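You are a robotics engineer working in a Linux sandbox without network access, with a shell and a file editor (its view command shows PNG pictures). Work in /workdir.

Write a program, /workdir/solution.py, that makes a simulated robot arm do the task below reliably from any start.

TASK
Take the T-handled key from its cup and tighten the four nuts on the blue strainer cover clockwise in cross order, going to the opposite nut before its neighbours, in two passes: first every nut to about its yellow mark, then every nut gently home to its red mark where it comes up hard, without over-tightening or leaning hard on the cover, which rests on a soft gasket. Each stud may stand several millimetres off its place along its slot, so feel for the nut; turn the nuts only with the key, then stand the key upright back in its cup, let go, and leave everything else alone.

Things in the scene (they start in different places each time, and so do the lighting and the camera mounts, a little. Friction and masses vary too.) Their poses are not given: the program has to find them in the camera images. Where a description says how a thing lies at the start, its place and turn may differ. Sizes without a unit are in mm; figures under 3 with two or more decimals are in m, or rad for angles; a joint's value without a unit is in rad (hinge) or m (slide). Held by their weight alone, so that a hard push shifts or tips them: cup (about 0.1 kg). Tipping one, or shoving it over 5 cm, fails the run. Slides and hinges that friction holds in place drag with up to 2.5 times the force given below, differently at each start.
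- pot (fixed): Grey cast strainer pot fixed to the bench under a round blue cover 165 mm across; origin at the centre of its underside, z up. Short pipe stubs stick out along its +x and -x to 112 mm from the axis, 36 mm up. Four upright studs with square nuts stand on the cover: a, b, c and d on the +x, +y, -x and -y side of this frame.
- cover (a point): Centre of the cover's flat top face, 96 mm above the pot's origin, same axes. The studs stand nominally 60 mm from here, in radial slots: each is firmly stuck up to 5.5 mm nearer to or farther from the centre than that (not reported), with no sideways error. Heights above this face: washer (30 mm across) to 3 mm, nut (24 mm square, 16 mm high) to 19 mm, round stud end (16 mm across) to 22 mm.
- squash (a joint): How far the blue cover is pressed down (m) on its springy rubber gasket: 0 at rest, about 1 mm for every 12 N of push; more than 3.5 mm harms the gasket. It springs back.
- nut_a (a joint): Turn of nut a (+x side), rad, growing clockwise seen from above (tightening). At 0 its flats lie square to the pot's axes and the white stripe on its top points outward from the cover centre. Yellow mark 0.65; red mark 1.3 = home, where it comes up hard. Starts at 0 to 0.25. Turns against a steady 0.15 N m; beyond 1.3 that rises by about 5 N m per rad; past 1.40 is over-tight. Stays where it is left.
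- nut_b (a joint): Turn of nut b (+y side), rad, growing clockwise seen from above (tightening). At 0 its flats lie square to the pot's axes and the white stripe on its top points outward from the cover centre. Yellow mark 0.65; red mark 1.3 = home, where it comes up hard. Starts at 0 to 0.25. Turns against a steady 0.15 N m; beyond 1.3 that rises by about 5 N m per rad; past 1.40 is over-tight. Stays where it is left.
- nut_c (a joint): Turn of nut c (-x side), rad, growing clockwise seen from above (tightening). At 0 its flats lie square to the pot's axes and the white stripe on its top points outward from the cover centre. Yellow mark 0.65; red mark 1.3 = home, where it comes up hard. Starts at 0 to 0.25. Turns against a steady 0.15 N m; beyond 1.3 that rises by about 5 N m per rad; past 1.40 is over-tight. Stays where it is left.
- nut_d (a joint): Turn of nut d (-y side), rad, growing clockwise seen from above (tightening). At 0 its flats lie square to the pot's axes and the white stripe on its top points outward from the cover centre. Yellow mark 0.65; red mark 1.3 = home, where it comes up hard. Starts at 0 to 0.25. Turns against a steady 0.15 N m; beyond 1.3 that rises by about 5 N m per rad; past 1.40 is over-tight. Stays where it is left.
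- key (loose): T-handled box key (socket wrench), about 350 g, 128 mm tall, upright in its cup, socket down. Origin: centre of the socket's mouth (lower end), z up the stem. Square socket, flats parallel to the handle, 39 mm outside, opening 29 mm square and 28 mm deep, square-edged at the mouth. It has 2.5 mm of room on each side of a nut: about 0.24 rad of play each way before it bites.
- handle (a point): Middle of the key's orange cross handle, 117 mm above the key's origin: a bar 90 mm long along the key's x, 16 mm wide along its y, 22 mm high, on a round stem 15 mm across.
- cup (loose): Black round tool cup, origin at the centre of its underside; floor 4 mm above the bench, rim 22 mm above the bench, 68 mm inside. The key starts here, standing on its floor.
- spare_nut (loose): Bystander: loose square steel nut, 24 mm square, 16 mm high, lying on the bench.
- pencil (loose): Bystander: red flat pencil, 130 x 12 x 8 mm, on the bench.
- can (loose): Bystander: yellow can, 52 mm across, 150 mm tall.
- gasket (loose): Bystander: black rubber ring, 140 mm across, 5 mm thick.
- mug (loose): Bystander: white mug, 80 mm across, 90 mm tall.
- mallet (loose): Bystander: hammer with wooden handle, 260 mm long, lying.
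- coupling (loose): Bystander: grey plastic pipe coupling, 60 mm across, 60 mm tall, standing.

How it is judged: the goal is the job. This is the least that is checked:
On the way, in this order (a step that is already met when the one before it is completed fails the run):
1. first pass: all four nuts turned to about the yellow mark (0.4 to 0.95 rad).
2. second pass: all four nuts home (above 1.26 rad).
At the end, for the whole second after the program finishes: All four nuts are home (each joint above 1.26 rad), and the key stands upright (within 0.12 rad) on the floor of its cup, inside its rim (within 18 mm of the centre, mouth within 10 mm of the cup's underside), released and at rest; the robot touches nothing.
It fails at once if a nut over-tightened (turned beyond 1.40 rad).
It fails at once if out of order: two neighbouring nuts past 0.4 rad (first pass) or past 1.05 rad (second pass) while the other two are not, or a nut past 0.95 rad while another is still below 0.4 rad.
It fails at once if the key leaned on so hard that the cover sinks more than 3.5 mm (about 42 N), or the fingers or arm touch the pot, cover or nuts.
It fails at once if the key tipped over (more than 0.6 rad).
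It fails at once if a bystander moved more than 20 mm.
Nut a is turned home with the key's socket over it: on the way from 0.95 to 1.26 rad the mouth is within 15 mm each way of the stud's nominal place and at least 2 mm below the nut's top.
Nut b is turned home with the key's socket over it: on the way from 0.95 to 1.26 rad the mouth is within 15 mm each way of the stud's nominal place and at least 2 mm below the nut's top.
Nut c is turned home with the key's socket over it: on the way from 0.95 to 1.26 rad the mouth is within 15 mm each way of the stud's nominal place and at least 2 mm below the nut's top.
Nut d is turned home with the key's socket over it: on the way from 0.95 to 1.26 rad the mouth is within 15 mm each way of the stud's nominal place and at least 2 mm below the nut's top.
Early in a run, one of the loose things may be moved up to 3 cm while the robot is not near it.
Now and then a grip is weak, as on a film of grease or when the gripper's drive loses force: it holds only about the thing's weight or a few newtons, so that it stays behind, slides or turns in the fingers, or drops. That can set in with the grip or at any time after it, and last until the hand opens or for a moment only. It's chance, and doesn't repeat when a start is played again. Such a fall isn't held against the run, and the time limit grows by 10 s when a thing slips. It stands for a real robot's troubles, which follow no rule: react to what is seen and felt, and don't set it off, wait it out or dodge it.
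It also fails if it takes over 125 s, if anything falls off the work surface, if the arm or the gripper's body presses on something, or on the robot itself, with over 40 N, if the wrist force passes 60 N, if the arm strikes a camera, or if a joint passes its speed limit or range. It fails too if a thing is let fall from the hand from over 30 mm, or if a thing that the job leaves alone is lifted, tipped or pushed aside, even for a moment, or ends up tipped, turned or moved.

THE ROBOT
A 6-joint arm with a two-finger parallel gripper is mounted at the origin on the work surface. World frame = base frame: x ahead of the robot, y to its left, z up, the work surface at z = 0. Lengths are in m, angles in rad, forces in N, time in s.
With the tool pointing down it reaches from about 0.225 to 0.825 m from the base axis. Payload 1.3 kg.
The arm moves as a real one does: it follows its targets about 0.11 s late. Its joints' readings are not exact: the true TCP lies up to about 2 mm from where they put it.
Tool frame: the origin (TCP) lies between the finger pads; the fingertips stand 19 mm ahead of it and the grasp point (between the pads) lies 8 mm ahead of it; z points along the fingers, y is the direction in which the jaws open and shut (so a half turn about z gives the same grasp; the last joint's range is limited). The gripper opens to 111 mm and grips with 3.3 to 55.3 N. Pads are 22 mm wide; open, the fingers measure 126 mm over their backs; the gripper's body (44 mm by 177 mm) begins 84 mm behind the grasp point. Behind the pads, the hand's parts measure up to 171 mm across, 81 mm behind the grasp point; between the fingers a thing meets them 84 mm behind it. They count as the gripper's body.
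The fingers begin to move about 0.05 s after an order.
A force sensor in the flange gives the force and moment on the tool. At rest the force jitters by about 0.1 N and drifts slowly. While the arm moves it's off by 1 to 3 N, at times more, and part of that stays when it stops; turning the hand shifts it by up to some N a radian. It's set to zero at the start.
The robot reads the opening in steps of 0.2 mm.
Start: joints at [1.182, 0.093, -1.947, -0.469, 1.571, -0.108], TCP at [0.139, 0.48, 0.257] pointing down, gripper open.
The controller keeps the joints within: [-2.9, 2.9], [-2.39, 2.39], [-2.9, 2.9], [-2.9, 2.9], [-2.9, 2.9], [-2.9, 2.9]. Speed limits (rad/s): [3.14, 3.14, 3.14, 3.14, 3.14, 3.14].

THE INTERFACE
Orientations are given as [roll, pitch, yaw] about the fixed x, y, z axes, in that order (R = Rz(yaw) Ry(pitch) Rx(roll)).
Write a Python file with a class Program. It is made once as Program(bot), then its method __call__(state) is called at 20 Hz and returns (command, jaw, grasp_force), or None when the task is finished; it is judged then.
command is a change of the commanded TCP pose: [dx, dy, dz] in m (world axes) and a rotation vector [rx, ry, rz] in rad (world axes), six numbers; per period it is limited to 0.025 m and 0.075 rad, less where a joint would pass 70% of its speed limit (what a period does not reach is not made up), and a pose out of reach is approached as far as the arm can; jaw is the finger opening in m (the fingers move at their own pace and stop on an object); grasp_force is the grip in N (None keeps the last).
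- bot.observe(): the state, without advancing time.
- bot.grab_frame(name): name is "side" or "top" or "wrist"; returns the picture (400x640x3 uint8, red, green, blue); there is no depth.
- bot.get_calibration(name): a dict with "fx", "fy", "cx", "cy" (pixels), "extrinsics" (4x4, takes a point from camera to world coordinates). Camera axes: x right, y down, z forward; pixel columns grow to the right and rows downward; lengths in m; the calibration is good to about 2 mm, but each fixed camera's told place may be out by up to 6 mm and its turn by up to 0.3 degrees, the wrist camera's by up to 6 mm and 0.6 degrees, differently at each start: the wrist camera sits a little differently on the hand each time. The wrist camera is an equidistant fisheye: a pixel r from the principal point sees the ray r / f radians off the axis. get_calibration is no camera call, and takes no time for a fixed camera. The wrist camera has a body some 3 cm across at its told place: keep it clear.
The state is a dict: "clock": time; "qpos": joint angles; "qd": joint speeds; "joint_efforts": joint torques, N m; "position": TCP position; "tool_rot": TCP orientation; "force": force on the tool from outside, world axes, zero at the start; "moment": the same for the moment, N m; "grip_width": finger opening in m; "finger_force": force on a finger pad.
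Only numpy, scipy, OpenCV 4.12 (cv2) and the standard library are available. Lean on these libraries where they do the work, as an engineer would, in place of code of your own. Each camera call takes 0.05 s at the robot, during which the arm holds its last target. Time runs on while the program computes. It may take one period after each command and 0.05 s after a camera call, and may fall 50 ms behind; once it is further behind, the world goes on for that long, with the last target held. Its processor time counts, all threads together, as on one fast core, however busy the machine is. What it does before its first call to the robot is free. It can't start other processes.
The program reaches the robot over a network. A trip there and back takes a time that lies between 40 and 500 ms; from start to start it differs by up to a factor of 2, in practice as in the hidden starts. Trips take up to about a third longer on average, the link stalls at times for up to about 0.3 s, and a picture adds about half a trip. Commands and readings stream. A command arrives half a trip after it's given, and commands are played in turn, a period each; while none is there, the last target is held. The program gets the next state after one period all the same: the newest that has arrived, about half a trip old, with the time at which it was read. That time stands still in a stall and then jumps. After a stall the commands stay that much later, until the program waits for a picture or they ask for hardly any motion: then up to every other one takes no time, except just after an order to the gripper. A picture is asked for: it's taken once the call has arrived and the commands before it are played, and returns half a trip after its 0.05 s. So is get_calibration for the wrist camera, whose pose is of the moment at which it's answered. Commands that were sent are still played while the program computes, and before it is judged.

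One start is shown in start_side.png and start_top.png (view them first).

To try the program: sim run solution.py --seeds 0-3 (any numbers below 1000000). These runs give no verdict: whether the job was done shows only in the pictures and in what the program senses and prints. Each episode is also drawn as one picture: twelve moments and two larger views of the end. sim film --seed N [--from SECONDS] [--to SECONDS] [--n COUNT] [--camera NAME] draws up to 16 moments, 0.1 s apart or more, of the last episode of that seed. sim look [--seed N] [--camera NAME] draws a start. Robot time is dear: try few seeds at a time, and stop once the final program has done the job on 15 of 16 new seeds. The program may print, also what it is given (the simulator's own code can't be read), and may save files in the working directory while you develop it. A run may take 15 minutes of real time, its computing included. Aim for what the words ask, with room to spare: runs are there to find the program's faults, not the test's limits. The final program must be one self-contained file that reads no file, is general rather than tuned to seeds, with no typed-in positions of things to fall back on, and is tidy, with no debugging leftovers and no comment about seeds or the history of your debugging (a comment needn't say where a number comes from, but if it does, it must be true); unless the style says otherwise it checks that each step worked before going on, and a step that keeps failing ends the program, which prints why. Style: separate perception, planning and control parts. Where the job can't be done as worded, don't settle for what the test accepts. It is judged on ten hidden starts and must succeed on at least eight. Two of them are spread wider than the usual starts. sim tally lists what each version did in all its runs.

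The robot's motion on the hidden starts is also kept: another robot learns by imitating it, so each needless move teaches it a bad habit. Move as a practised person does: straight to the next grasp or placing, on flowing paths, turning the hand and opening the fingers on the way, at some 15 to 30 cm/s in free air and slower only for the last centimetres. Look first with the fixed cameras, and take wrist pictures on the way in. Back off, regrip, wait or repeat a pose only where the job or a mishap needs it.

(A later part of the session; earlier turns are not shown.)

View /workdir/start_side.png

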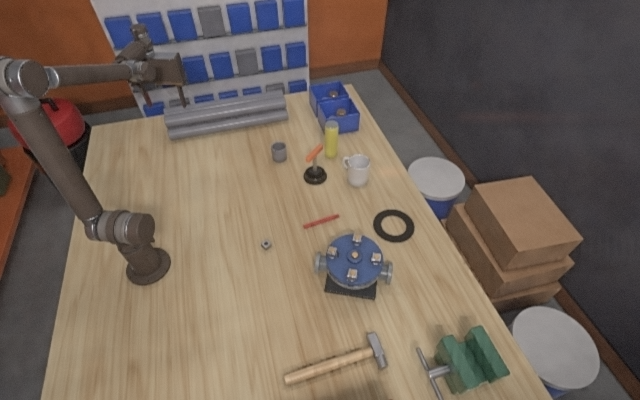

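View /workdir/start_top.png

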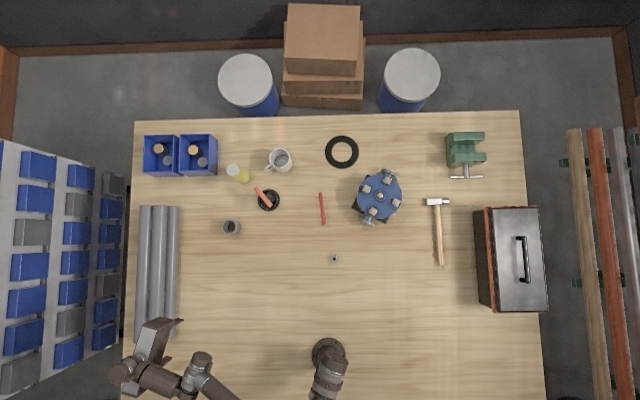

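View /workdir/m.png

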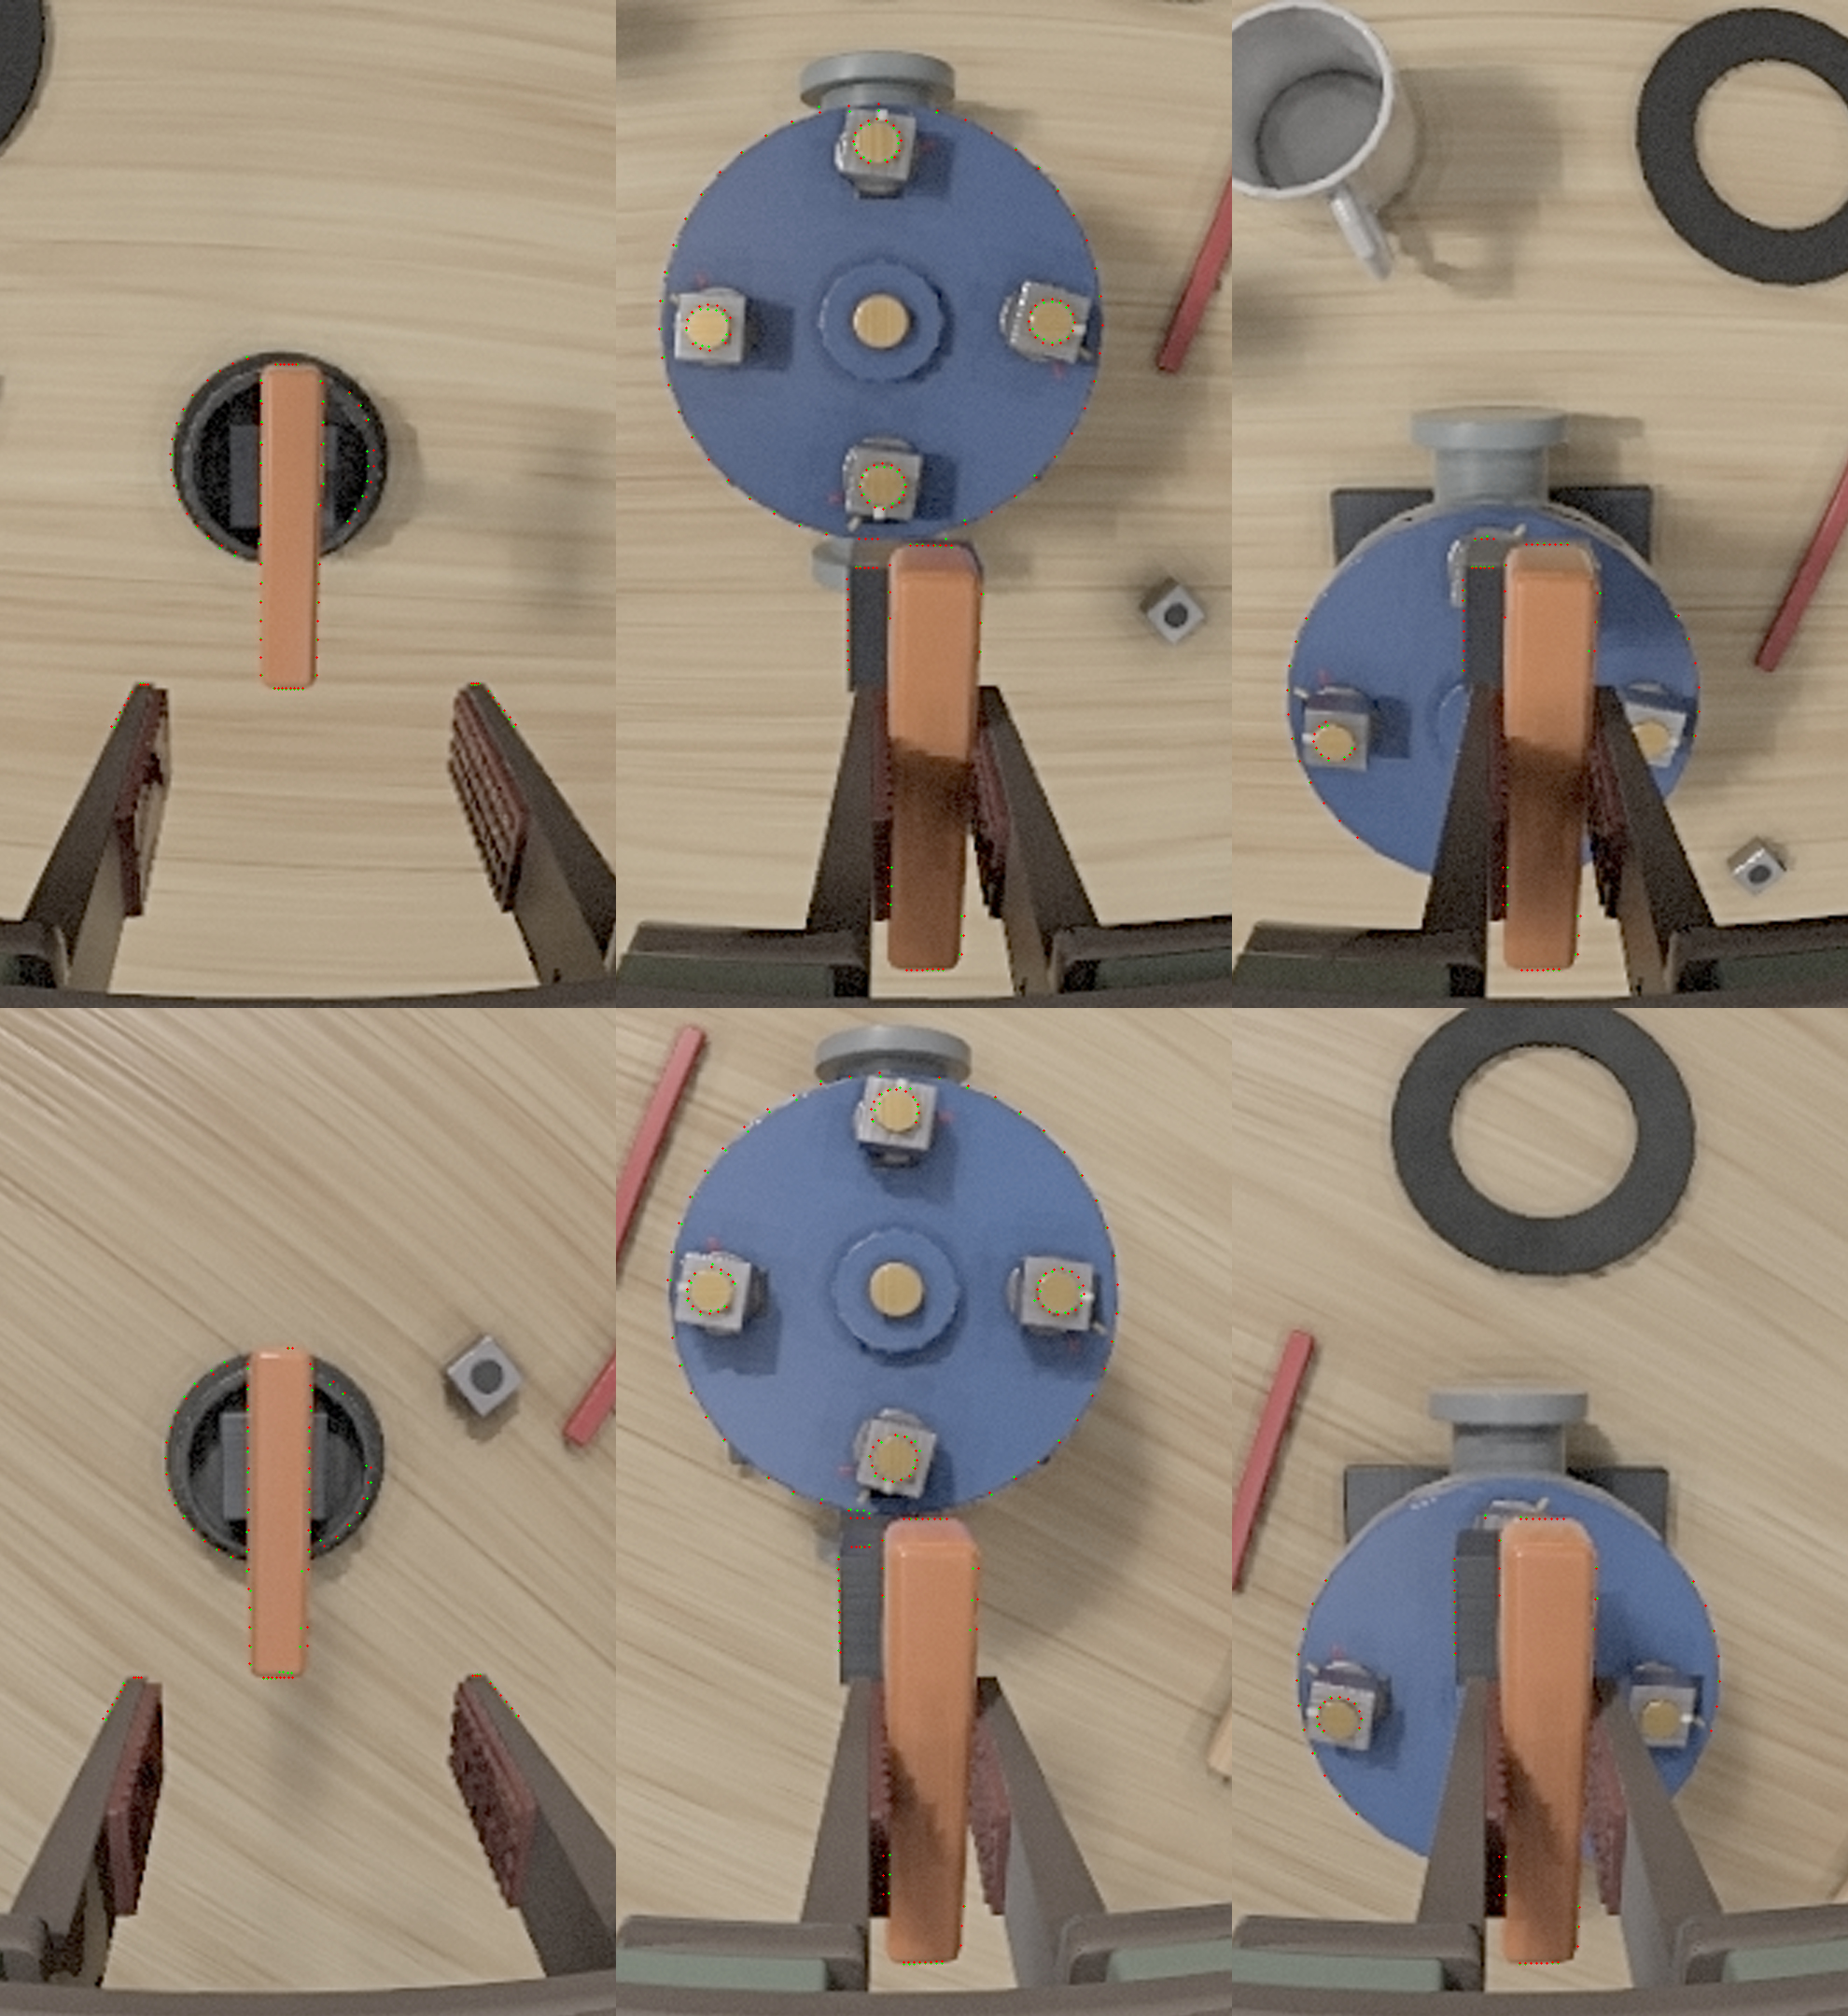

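```bash
cd /workdir; python3 - <<'E'
s=open('part1.py').read()
def rep(a,b,c=1):
    global s
    assert a in s,a
    s=s.replace(a,b)
rep("from scipy.optimize import least_squares","from scipy.optimize import approx_fprime")
rep('''    def contrast(self, pixels, normals):
        """Colour change across edges; pixels (..., n, 2), normals broadcastable to them."""
        gx, gy = (sample(slope, pixels) for slope in self.slopes)
        return np.linalg.norm(gx * normals[..., :1] + gy * normals[..., 1:], axis=-1)
''','''    def contrast(self, pixels, normals, tint=None):
        """Colour change across edges (pixels: m x n x 2): in any colour, or along `tint` only."""
        gx, gy = (sample(slope, pixels) for slope in self.slopes)
        change = gx * normals[..., :1] + gy * normals[..., 1:]
        return np.linalg.norm(change, axis=-1) if tint is None else abs(change @ tint)
''')
rep("def align(self, pixels, normals, reach_u, reach_v):","def align(self, pixels, normals, reach_u, reach_v, tint):")
rep("shifts[:, None], normals))","shifts[:, None], normals, tint))")
rep("def snap(self, pixels, normals, reach):","def snap(self, pixels, normals, reach, tint):")
rep("side * along, normals)","side * along, normals, tint)")
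rep("reach=2.5, sigma=0.8):","reach=2.5, sigma=0.8, tint=None):")
rep("normals, *search)","normals, *search, tint)")
rep("shift, normals, reach)","shift, normals, reach, tint)")
rep("outline[1]), reach=2.0)","outline[1]), tint=BRASS_TO_BLUE)")
rep("3.0, 1.5),","3.0, 1.5, BRASS_TO_BLUE),")
rep("TOOL_TO_HAND = ","BRASS_TO_BLUE = np.array([-1.0, 0.0, 1.0])\nTOOL_TO_HAND = ")
rep("0.022, 0.040","0.022, 0.0415")
rep('''    h, mouth, top = SOCKET_HALF, -HANDLE_Z, SOCKET_HEIGHT - HANDLE_Z
    return joined(line([h, 0.011, mouth], [h, 0.017, mouth], 4),
                  line([h, 0.011, top], [h, 0.017, top], 6),
                  line([-0.012, h, top], [0.016, h, top], 10))''','''    h, top = SOCKET_HALF, SOCKET_HEIGHT - HANDLE_Z
    return joined(line([h, 0.011, top], [h, 0.017, top], 8), line([-0.012, h, top], [0.016, h, top], 10))''')
rep("(0, 6) if rough","(0, 3) if rough")
rep("0.003, 0.02, 0.004])","0.003, 0.005, 0.004])")
a=s.index("        def residuals(z, traces):"); b=s.index("        agreeing, camera = {}")
s=s[:a]+'''        def residuals(z, traces):
            x = prior + root @ z
            camera = self.frame("camera", x)
            return np.concatenate([self.misses(edges, x, camera) / edges.sigma for edges in traces])

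        z = np.zeros(len(prior))
        for rough in (True, False):
            traces = [edges for edges in tracer(rough) if len(edges.points)]
            if not traces:
                self.x = prior
                return Counter()
            miss, slope = residuals(z, traces), approx_fprime(z, residuals, 1e-4, traces)
            slope = slope.reshape(len(miss), -1)
            miss_at_prior = miss - slope @ z
            for tolerance in (20, 5, 2, 1, 1, 1):     # reweighting, so that stray edges lose their say
                weighted = slope.T / (1 + (miss / tolerance) ** 2)
                information = np.eye(len(z)) + weighted @ slope
                z = -np.linalg.solve(information, weighted @ miss_at_prior)
                miss = miss_at_prior + slope @ z
            self.x = prior + root @ z
        self.covariance = root @ np.linalg.inv(information) @ root.T
        agreeing, camera = Counter(), self.frame("camera")
        for edges in traces:
            agreeing[edges.body] += int((abs(self.misses(edges, self.x, camera)) < 1.2).sum())
        return agreeing
'''+s[s.index("\n    # -- the things looked for"):]
rep("from collections import deque","from collections import Counter, deque")
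open('part1.py','w').write(s)
E
python3 t1.py
cat > ba.py <<'E'
from t1 import *
from scipy.optimize import least_squares
import copy
sets=[]
for f in sorted(glob.glob('data/p[12]_*')):
    log,pics,top=pickle.load(open(f,'rb'))
    P=Picture(*top,False); c,cy=find_cover(P,top[1]['extrinsics'],[.52,0],.45); h=find_handle(P,top[1]['extrinsics'],np.array([.52,0,.129]),.45)
    told=np.linalg.inv(hand_pose(pics[0][5]))@pics[0][2]['extrinsics']
    sc=Scene(told,c,cy); views=[]; ks=np.zeros(6)
    for i,(tag,im,cal,a,b,e) in enumerate(pics):
        last.clear()
        if i==0:
            sc.begin(Picture(im,cal,True),hand_pose(b),b['grip_width']); sc.calibrate_on_fingers()
            if 'p2' in f:
                sc.see_standing_key(np.r_[h[0][:2],.121],.06,.001); sc.begin(sc.picture,sc.hand,sc.opening); sc.see_cup(sc.key[:3,3],10); ks=sc.x[sc.KEY].copy()
        elif i==2 and 'p2' in f: sc.take_key(hand_pose(b)); continue
        elif i>=4: sc.begin(Picture(im,cal,True),hand_pose(b),b['grip_width']); sc.see_cover(i==4)
        else: continue
        views.append((copy.copy(sc),[e for e in last if len(e.points)]))
    sets.append((sc.x.copy(),ks,views))
def res(v,show=False):
    g=v[:9]; out=[g[3]/3]; k=9   # finger x,y, rim r, focal %, socket h, cup r, stud r, taper x, taper y
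    for x0,ks,views in sets:
        x=x0+v[k:k+28]*1e-3; k+=28; kk=ks+v[k:k+6]*1e-3; k+=6
        out+=list(x[:6]/([.003]*3+[.005]*3))+[x[14]/.001]+list(x[16:20]/.004)+list(v[k-34:k]/100)
        if ks.any(): out+=[x[21]/3e-4,(x[22]+.006)/7e-4,x[23]/.003,x[24]/.005,(kk[2]-.121)/.001,kk[3]/.003,kk[4]/.003]
        if show: print('mount',x[:6]*1e3,'pot',x[12:20]*1e3,'key',x[20:26]*1e3,kk[2])
        for sc,tr in views:
            y=x.copy(); y[6:12]=v[k:k+6]*1e-3; k+=6; out+=list(y[6:12]/([6e-4]*3+[.002]*3))
            if not sc.held: y[20:26]=kk
            cam=sc.frame('camera',y)
            for e in tr:
                p=e.points.copy()
                if e.body=='hand': dz=p[:,2]+.019; p[:,0]+=g[0]*1e-3+g[7]*dz*.1; p[:,1]+=(g[1]*1e-3+g[8]*dz*.1)*np.sign(p[:,1])
                if e.body=='pot': p[:,:2]*=1+g[2]/82.5
                if e.body=='cup': p[:,:2]*=1+g[5]/41.5
                if isinstance(e.body,int): p[:,:2]*=1+g[6]/8
                if e.body=='key' and p[0,2]<-.05: p[:,2]+=g[4]*1e-3
                pc=sc.picture; d=(pc.project(cam,apply(sc.frame(e.body,y),p))-pc.centre)*(1+g[3]/100)+pc.centre
                m=((d-e.pixels)*e.normals).sum(1); out+=list(m/e.sigma)
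                if show: print('  ',e.body,len(m),'%.2f'%np.median(abs(m)),end='')
            if show: print('  jit',y[6:12]*1e3)
    return np.array(out)
n=9+sum(34+6*len(s[2]) for s in sets)
r=least_squares(res,np.zeros(n),loss='soft_l1',max_nfev=12); res(r.x,True); print(r.x[:9], np.sqrt(np.diag(np.linalg.inv(r.jac.T@r.jac)))[:9])
E
python3 ba.py
```

```text
data/p1_4198.pkl
[ 452. -288.   96.] 0.22873417614286704 [612.02 291.09 129.  ] 1.6701727563541762 0.12661386699999988
  key mount [ 3.22 -3.07 -2.26  0.36  1.84  0.67] jit [ 0.  0. -0. -0.  0. -0.] pot [ 452.   -288.      0.    228.73    0.      0.      0.      0.  ] key [0. 0. 0. 0. 0. 0.] t 0.06
[0, 1, 2, 3] [np.float64(0.21), np.float64(0.09), np.float64(0.13), np.float64(0.05)]
  pot mount [ 3.14 -2.58 -3.37  3.34  2.34  0.9 ] jit [ 0.   -0.    0.36 -0.11 -0.43 -0.  ] pot [ 457.39 -293.33   -1.    235.75   -0.18   -2.42   -1.9     3.36] key [0. 0. 0. 0. 0. 0.] t 0.19
[0, 1, 2, 3] [np.float64(0.21), np.float64(0.09), np.float64(0.14), np.float64(0.06)]
  pot2 mount [ 2.62 -2.67 -3.35  2.8   5.99  2.21] jit [ 0.57 -0.26 -0.01 -0.57 -0.85  0.03] pot [ 456.82 -294.48   -1.06  235.38   -0.26   -2.43   -1.75    3.37] key [0. 0. 0. 0. 0. 0.] t 0.19
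[0, 1, 2, 3] [np.float64(0.21), np.float64(0.09), np.float64(0.13), np.float64(0.04)]
  pot3 mount [ 3.01 -2.59 -3.53  3.33  3.25  1.43] jit [ 0.49  0.15  0.05  0.37 -0.75 -0.03] pot [ 456.33 -293.96   -1.04  235.65   -0.27   -2.43   -1.69    3.38] key [0. 0. 0. 0. 0. 0.] t 0.05
[0, 1, 3] [np.float64(0.23), np.float64(0.09), None, np.float64(0.01)]
  pot4 mount [ 3.01 -2.61 -3.59  3.3   3.22  1.4 ] jit [ 1.   -0.02 -0.12  0.02 -1.4   0.18] pot [ 455.89 -294.06   -0.96  235.5    -0.26   -2.42   -1.73    3.38] key [0. 0. 0. 0. 0. 0.] t 0.03
data/p1_4382.pkl
[476.  42.  96.] -0.4978730654949601 [ 484.45 -135.61  129.  ] -2.7007952197363476 0.12567875399999995
  key mount [-2.17 -3.94 -1.84  0.85 -0.26  3.96] jit [0. 0. 0. 0. 0. 0.] pot [ 476.     42.      0.   -497.87    0.      0.      0.      0.  ] key [0. 0. 0. 0. 0. 0.] t 0.06
[0, 1, 2, 3] [np.float64(-0.0), np.float64(0.2), np.float64(0.05), np.float64(0.23)]
  pot mount [-2.38 -3.48 -3.18  3.75  0.85  4.46] jit [ 0.    0.    0.43 -0.23 -0.41  0.  ] pot [ 470.31   43.64   -1.19 -491.52    1.27   -1.46    0.17   -4.12] key [0. 0. 0. 0. 0. 0.] t 0.19
[0, 1, 2] [np.float64(0.02), np.float64(0.21), np.float64(0.05), None]
  pot2 mount [-3.14 -3.89 -2.8   1.2   5.55  4.33] jit [ 0.3  -0.63 -0.04 -1.41 -0.5  -0.54] pot [ 469.01   44.08   -1.39 -487.98    1.26   -1.45    0.13   -4.15] key [0. 0. 0. 0. 0. 0.] t 0.14
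[0, 1, 2, 3] [np.float64(0.02), np.float64(0.19), np.float64(0.05), np.float64(0.23)]
  pot3 mount [-3.12 -3.67 -3.11  2.6   5.    3.45] jit [ 0.42 -0.2   0.07 -0.41 -0.5   0.16] pot [ 469.35   44.53   -1.26 -487.33    1.26   -1.44    0.15   -4.22] key [0. 0. 0. 0. 0. 0.] t 0.09
[0, 1, 3] [np.float64(0.04), np.float64(0.18), None, None]
  pot4 mount [-3.17 -3.62 -3.09  2.83  5.1   2.69] jit [ 0.91 -0.29 -0.2  -0.24 -1.37  0.73] pot [ 469.08   44.86   -1.14 -487.22    1.26   -1.46    0.08   -4.25] key [0. 0. 0. 0. 0. 0.] t 0.04
data/p2_4311.pkl
[536. 140.  96.] -0.00807683003179289 [ 598.7  -171.94  129.  ] -3.0780820274663947 0.09031471799999968
True [ 604.17 -168.73  123.26    0.01    0.09   54.39]
True [ 603.94 -167.89    0.  ]
  key mount [-1.57 -5.1  -0.52 -3.18  0.18 -3.83] jit [ 0.   -0.   -0.66 -0.06  0.19 -0.  ] pot [536.   140.     0.    -8.08   0.     0.     0.     0.  ] key [ 603.77 -168.78  122.79    0.01    0.07   54.73] t 0.24
[0, 1, 2, 3] [np.float64(0.17), np.float64(0.11), None, np.float64(0.24)]
  pot mount [-1.2  -4.39 -3.23  1.49 -2.18 -3.41] jit [-0.   -0.    0.77  0.21 -0.76 -0.  ] pot [533.21 144.85  -2.13   6.3    2.69  -0.32  -2.76  -1.13] key [-3.38 -0.01 -5.31 -0.46  0.42  0.15] t 0.23
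[0, 1, 2] [np.float64(0.2), np.float64(0.11), np.float64(0.17), None]
  pot2 mount [-1.34 -4.63 -3.42  0.14 -1.19 -3.15] jit [ 0.13 -0.13  0.19 -0.16 -0.21 -0.14] pot [532.86 144.69  -2.41   6.66   2.69  -0.33  -2.6   -1.07] key [-3.39  0.04 -5.4  -0.35  0.02  0.21] t 0.17
[0, 1, 3] [np.float64(0.19), None, None, np.float64(0.26)]
  pot3 mount [-1.17 -4.36 -3.72  1.82 -2.5  -3.98] jit [ 0.55 -0.07  0.09 -0.01 -0.72 -0.14] pot [532.79 145.34  -2.3    7.41   2.75  -0.32  -2.61  -1.1 ] key [-3.39  0.09 -5.48  0.29  0.88  0.35] t 0.04
[1] [None, np.float64(0.12), None, None]
  pot4 mount [-1.25 -4.3  -3.73  2.14 -2.24 -4.55] jit [ 0.56 -0.26 -0.19 -0.55 -0.92 -0.3 ] pot [532.56 145.46  -2.22   8.53   2.77  -0.27  -2.64  -1.11] key [-3.38  0.09 -5.49 -0.05  0.9   0.41] t 0.03
data/p2_4452.pkl
[ 548. -162.   96.] 0.46208749258605686 [414.11  60.17 129.  ] -2.463120361094933 0.12146368400000007
True [411.92  64.33 119.55   0.03  -0.17 659.25]
True [414.04  66.98   0.  ]
  key mount [-0.68 -0.75 -1.23  0.84 -0.19  1.07] jit [-0.   -0.   -0.13 -0.06  0.03 -0.  ] pot [ 548.   -162.      0.    462.09    0.      0.      0.      0.  ] key [411.86  64.25 119.47   0.03  -0.17 659.4 ] t 0.31
[0, 1, 2, 3] [np.float64(0.15), np.float64(0.2), np.float64(0.24), np.float64(0.08)]
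  pot mount [-1.86 -0.54 -0.8   2.09  7.85  2.83] jit [-0.    0.    0.4  -0.   -0.64  0.  ] pot [ 549.46 -159.36   -1.12  461.6     2.77    2.93   -1.57   -4.67] key [-2.75  0.21 -6.67  3.56 -2.63  0.8 ] t 0.19
[0, 1, 2] [np.float64(0.16), np.float64(0.18), None, None]
  pot2 mount [-2.11 -0.26 -0.2   3.6   9.26  2.37] jit [ 0.19 -0.15  0.11 -0.39 -0.19 -0.1 ] pot [ 549.29 -159.6    -1.48  462.74    2.63    2.9    -1.51   -4.7 ] key [-1.79  0.15 -6.1   3.19  0.72  0.16] t 0.17
[0, 1, 3] [np.float64(0.16), np.float64(0.21), None, np.float64(0.08)]
  pot3 mount [-1.85  0.09 -0.08  5.65  7.56  2.15] jit [ 0.53  0.16  0.11  0.28 -0.8  -0.12] pot [ 548.87 -159.27   -1.61  462.72    2.61    2.92   -1.53   -4.75] key [-1.31  0.22 -5.81  4.11  3.61  0.98] t 0.05
[1] [None, np.float64(0.22), None, None]
  pot4 mount [-1.92  0.2   0.03  6.31  7.93  1.95] jit [ 0.63 -0.11 -0.17 -0.27 -0.99 -0.45] pot [ 548.64 -159.36   -1.6   463.58    2.62    2.93   -1.58   -4.77] key [-1.14  0.22 -5.71  4.22  4.59  0.94] t 0.04
mount [ 3.02 -2.83 -0.45  2.41  3.86  1.25] pot [ 455.81 -294.14    0.26  235.27   -1.18   -3.29   -2.65    2.48] key [-0.  0.  0.  0.  0. -0.] -3.1079010091603056e-21
   hand 20 0.07  jit [-0. -0. -0. -0.  0. -0.]
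   pot 47 0.12   0 16 0.10   1 16 0.11   2 16 0.16   3 16 0.18  jit [-0.5  -0.1   0.23 -0.23  0.36 -0.23]
   pot 41 0.28   0 16 0.09   1 16 0.12   2 16 0.23   3 16 0.22  jit [ 0.23  0.13 -0.06 -0.04 -0.14  0.21]
   pot 41 0.19   0 16 0.09   1 16 0.29   2 16 0.14   3 16 0.16  jit [ 0.19 -0.   -0.22  0.05 -0.23 -0.23]
   pot 23 0.26   0 16 0.10   1 16 0.16   3 16 0.24  jit [ 0.21 -0.01 -0.04 -0.16 -0.2   0.15]
mount [-3.11 -3.82  0.03  2.09  5.96  2.53] pot [ 469.26   44.71    0.11 -486.96    0.39   -2.25   -0.84   -5.21] key [-0.  0. -0.  0. -0.  0.] 3.497335137220257e-20
   hand 20 0.18  jit [ 0.  0. -0. -0.  0. -0.]
   pot 47 0.28   0 16 0.14   1 16 0.13   2 16 0.15   3 16 0.14  jit [-0.25  0.72  0.38  0.65  0.03  0.76]
   pot 33 0.21   0 16 0.08   1 16 0.08   2 16 0.10  jit [ 0.09 -0.28 -0.12 -0.78 -0.17 -0.93]
   pot 33 0.20   0 16 0.16   1 16 0.24   2 16 0.18   3 16 0.11  jit [ 0.02 -0.18 -0.06 -0.42  0.15 -0.05]
   pot 21 0.23   0 16 0.14   1 16 0.27   3 16 0.20  jit [ 0.09 -0.23 -0.2  -0.03 -0.18  0.86]
mount [-0.93 -4.82 -2.43 -0.36 -3.48 -5.62] pot [532.82 145.55   0.19   8.78   1.92  -1.16  -3.42  -1.81] key [-3.55 -0.02 -6.51 -0.78 -4.33  1.8 ] 0.12745221099703608
   hand 20 0.06   key 45 0.42   cup 29 0.05  jit [-0.    0.   -0.37 -0.01  0.06 -0.  ]
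   pot 41 0.21   0 16 0.21   1 16 0.09   2 16 0.18   3 16 0.10   key 28 0.16   key 18 0.05  jit [ 0.06  0.27  0.37  0.57 -0.46  0.39]
   pot 38 0.19   0 16 0.14   1 16 0.13   2 16 0.21   key 28 0.05   key 18 0.68  jit [ 0.01  0.11 -0.14  0.08 -0.06  0.01]
   pot 30 0.30   0 16 0.10   1 16 0.24   3 16 0.15   key 28 0.20   key 18 1.11  jit [ 0.03 -0.06 -0.12  0.01  0.18 -0.08]
   pot 17 0.07   1 16 0.24   key 28 0.11   key 18 0.03  jit [ 0.03 -0.3  -0.12 -0.46 -0.1   0.11]
mount [-1.78 -0.52  1.29  2.8   7.6   0.61] pot [ 548.61 -159.26    0.83  463.89    1.66    2.05   -2.36   -5.68] key [-0.99  0.08 -6.14  3.85  1.79  5.71] 0.11408294276143374
   hand 20 0.12   key 45 0.47   cup 18 0.09  jit [-0.    0.    0.37  0.04 -0.02 -0.  ]
   pot 44 0.22   0 16 0.12   1 16 0.12   2 16 0.10   3 16 0.11   key 20 0.32   key 15 0.19  jit [-0.11  0.15  0.06  0.12 -0.16  0.31]
   pot 37 0.27   0 16 0.11   1 16 0.08   2 16 0.14   key 21 0.19   key 17 0.28  jit [-0.15  0.12 -0.11  0.02  0.38  0.14]
   pot 37 0.17   0 16 0.15   1 16 0.33   3 16 0.15   key 27 0.16   key 18 0.11  jit [ 0.2   0.16 -0.07  0.21 -0.07 -0.16]
   pot 19 0.16   1 16 0.21   key 28 0.20   key 18 0.06  jit [ 0.05 -0.1  -0.11 -0.13 -0.09 -0.08]
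[ 0.4   0.11 -1.09  0.04  2.15  0.9  -0.75  0.6  -0.93] [0.46 0.25 0.25 0.58 1.37 0.21 0.04 0.94 0.7 ]
```

```bash
cd /workdir; cat > ed.py <<'E'
class Ed:
    def __init__(s,f): s.f=f; s.s=open(f).read()
    def __call__(s,a,b):
        assert a in s.s,a
        s.s=s.s.replace(a,b); open(s.f,'w').write(s.s)
    def between(s,a,b,new):
        i=s.s.index(a); j=s.s.index(b,i); s.s=s.s[:i]+new+s.s[j:]; open(s.f,'w').write(s.s)
E
python3 - <<'E'
from ed import Ed
rep=Ed('part1.py')
rep("COVER_Z, COVER_R = 0.096, 0.0825","COVER_Z, COVER_R = 0.096, 0.0815                  # radius of the top face's visible edge")
rep("0.022, 0.0415","0.022, 0.0424")
rep("0.0195, 0.034","0.0195, 0.036")
rep("[0.0100, 0.0068,","[0.0104, 0.0069,")
rep("[0.0, 0.10, 1.0]","[0.0, 0.05, 1.0]")
rep("cylinder_outline(self.eye(nut), STUD_R,","cylinder_outline(self.eye(nut), STUD_R - 0.0005,")
rep("TOOL_TO_HAND = ","ORANGE = np.array([1.5, -1.5, 0.0])\nTOOL_TO_HAND = ")
rep('''        agreeing = self.fit(lambda rough: [self.trace(
            "key", handle_outline(self.eye("key"), False), (4, 4) if rough else (0, 0), 5.0 if rough else 2.5)])
        return agreeing["key"] >= 24''','''        return self.fit(lambda rough: [self.trace_handle(rough)])["key"] >= 24''')
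rep.between("    def trace_held_key","    def trace_stud",'''    def trace_handle(self, rough):
        outline = handle_outline(self.eye("key"), self.held)
        if rough:
            return self.trace("key", outline, (4, 4), 5.0, 1.2, ORANGE)
        return self.trace("key", outline, reach=1.75, sigma=1.0)

    def trace_held_key(self, rough):
        return [self.trace_handle(rough), self.trace("key", socket_outline(), (0, 3 * rough), 2.0, 0.8)]

''')
rep=Ed('t1.py')
rep("if i in(0,4,7): row.append(overlay(sc,last))","row.append(overlay(sc,last,(295,375,100,360) if i==0 else (295,375,100,360),4))")
rep("    rows.append(np.hstack(row))","    rows.append(np.hstack(row))")
rep("np.vstack(rows[2:])","np.vstack(rows[2:])")
rep("cv2.circle(im,tuple(((p+.5)*k).astype(int)),1,","cv2.circle(im,tuple(((p+.5)*k).astype(int)),2,")
E
python3 t1.py | tail -26; python3 ba.py | tail -13
```

View /workdir/m.png

```text
data/p2_4311.pkl
[538. 140.  96.] -0.004761975496893762 [ 598.7  -171.94  129.  ] -3.0780820274663947 0.08679293799999988
True [ 602.11 -168.92  120.91   -0.01   -0.04   54.21]
True [ 605.35 -167.75    0.  ]
  key mount [-1.3  -4.39 -2.32  2.14 -1.18 -3.5 ] jit [-0.   -0.    0.01  0.   -0.05 -0.  ] pot [538.   140.     0.    -4.76   0.     0.     0.     0.  ] key [ 602.13 -168.92  120.92   -0.01   -0.04   54.2 ] t 0.24
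[0, 1, 2, 3] [np.float64(0.2), np.float64(0.11), np.float64(0.15), np.float64(0.24)]
  pot mount [-1.06 -4.73 -2.64  0.13 -2.98 -4.72] jit [ 0.   -0.    0.2   0.17 -0.27 -0.  ] pot [532.86 145.06  -0.55   7.03   2.07  -0.95  -3.38  -1.68] key [-3.58  0.02 -6.41 -0.67 -4.04 -1.5 ] t 0.20
[0, 1, 2] [np.float64(0.2), np.float64(0.11), np.float64(0.17), None]
  pot2 mount [-1.19 -4.75 -2.53 -0.   -2.22 -5.21] jit [-0.09 -0.04 -0.17 -0.16  0.13 -0.26] pot [532.9  145.18  -0.39   8.42   2.01  -1.06  -3.27  -1.68] key [-3.59  0.1  -6.43 -0.42 -4.47 -1.9 ] t 0.16
[0, 1, 3] [np.float64(0.19), None, None, np.float64(0.25)]
  pot3 mount [-1.07 -4.59 -2.63  0.93 -3.03 -5.55] jit [ 0.12 -0.05 -0.11 -0.01 -0.03 -0.05] pot [532.94 145.44  -0.21   8.61   2.04  -1.08  -3.3   -1.67] key [-3.62  0.14 -6.54 -0.61 -2.85 -1.95] t 0.04
[1] [None, np.float64(0.12), None, None]
  pot4 mount [-1.09 -4.58 -2.58  0.93 -3.01 -6.19] jit [ 0.07 -0.24 -0.14 -0.4  -0.16  0.06] pot [532.89 145.57  -0.18   9.38   2.04  -1.04  -3.31  -1.68] key [-3.58  0.14 -6.51 -1.01 -3.43 -1.95] t 0.03
data/p2_4452.pkl
[ 548. -162.   96.] 0.46208749258605686 [414.11  60.17 129.  ] -2.463120361094933 0.08480930500000028
True [414.03  65.58 120.59   0.03  -0.03 672.59]
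True [414.51  65.42   0.  ]
  key mount [-0.56 -0.76  1.93  1.26 -0.28  0.68] jit [-0.    0.   -0.08  0.01 -0.01  0.  ] pot [ 548.   -162.      0.    462.09    0.      0.      0.      0.  ] key [414.01  65.57 120.55   0.03  -0.03 672.63] t 0.21
[0, 1, 2, 3] [np.float64(0.15), np.float64(0.2), np.float64(0.24), np.float64(0.08)]
  pot mount [-1.52 -0.06  1.63  5.41  6.09  1.71] jit [-0.    0.    0.09 -0.17 -0.16  0.  ] pot [ 549.06 -159.21   -0.24  461.53    1.99    2.25   -2.18   -5.44] key [-1.11  0.23 -6.49  2.36  3.62 -0.03] t 0.20
[0, 1, 2] [np.float64(0.16), np.float64(0.17), None, None]
  pot2 mount [-1.86 -0.32  1.77  3.81  7.78  0.94] jit [-0.03 -0.04 -0.05 -0.2   0.15 -0.04] pot [ 548.83 -159.31   -0.19  462.94    1.83    2.18   -2.19   -5.48] key [-1.09  0.16 -6.47  2.72  2.24 -0.88] t 0.20
[0, 1, 3] [np.float64(0.16), np.float64(0.2), None, np.float64(0.08)]
  pot3 mount [-1.79 -0.33  1.74  3.8   7.26  0.8 ] jit [ 0.27  0.08 -0.07  0.08 -0.22 -0.28] pot [ 548.59 -159.23   -0.06  463.35    1.78    2.17   -2.21   -5.53] key [-1.08  0.18 -6.51  3.24  2.55 -0.69] t 0.04
[1] [None, np.float64(0.22), None, None]
  pot4 mount [-1.86 -0.3   1.76  3.91  7.61  0.48] jit [ 0.18 -0.09 -0.12 -0.14 -0.28 -0.17] pot [ 548.52 -159.24   -0.01  463.96    1.78    2.19   -2.23   -5.54] key [-1.08  0.2  -6.51  3.44  2.56 -0.89] t 0.03
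mount [-0.81 -4.67 -2.23  0.19 -4.04 -5.91] pot [532.92 145.59   0.42   8.7    1.96  -1.12  -3.37  -1.73] key [-3.55  0.08 -6.28 -1.34 -4.76 -3.48] 0.12112323007249849
   hand 20 0.08   key 46 0.15   cup 32 0.07  jit [ 0.   -0.    0.03  0.01 -0.05 -0.  ]
   pot 42 0.15   0 16 0.17   1 16 0.05   2 16 0.11   3 16 0.08   key 25 0.10   key 18 0.10  jit [-0.    0.24  0.36  0.52 -0.35  0.52]
   pot 37 0.17   0 16 0.12   1 16 0.18   2 16 0.14   key 23 0.08   key 14 0.60  jit [ 0.01  0.04 -0.18 -0.1  -0.06 -0.2 ]
   pot 30 0.27   0 16 0.11   1 16 0.16   3 16 0.13   key 25 0.19   key 18 0.86  jit [-0.02 -0.02 -0.13 -0.    0.2   0.  ]
   pot 17 0.20   1 16 0.21   key 24 0.08   key 18 0.20  jit [ 0.05 -0.29 -0.16 -0.47 -0.17  0.1 ]
mount [-1.78 -0.45  1.96  2.84  7.56  0.37] pot [ 548.52 -159.27    0.65  464.16    1.72    2.1    -2.29   -5.63] key [-1.01  0.13 -6.18  3.7   1.89 -1.46] 0.1203278090454806
   hand 20 0.07   key 41 0.32   cup 30 0.03  jit [-0.    0.    0.13  0.01 -0.06 -0.  ]
   pot 42 0.23   0 16 0.13   1 16 0.08   2 16 0.05   3 16 0.12   key 22 0.05   key 15 0.18  jit [-0.16  0.13  0.08  0.05  0.05  0.4 ]
   pot 37 0.21   0 16 0.12   1 16 0.06   2 16 0.28   key 25 0.08   key 17 0.24  jit [-0.13  0.18 -0.09  0.14  0.28  0.2 ]
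   pot 37 0.21   0 16 0.16   1 16 0.33   3 16 0.04   key 24 0.11   key 18 0.13  jit [ 0.22  0.13 -0.05  0.16 -0.06 -0.29]
   pot 18 0.15   1 16 0.18   key 25 0.11   key 18 0.04  jit [ 0.14 -0.11 -0.13 -0.15 -0.24 -0.11]
[-0.09  0.    0.01 -0.22  0.54  0.12 -0.25  0.76 -0.43] [0.45 0.23 0.25 0.57 1.37 0.16 0.04 0.9  0.58]
```

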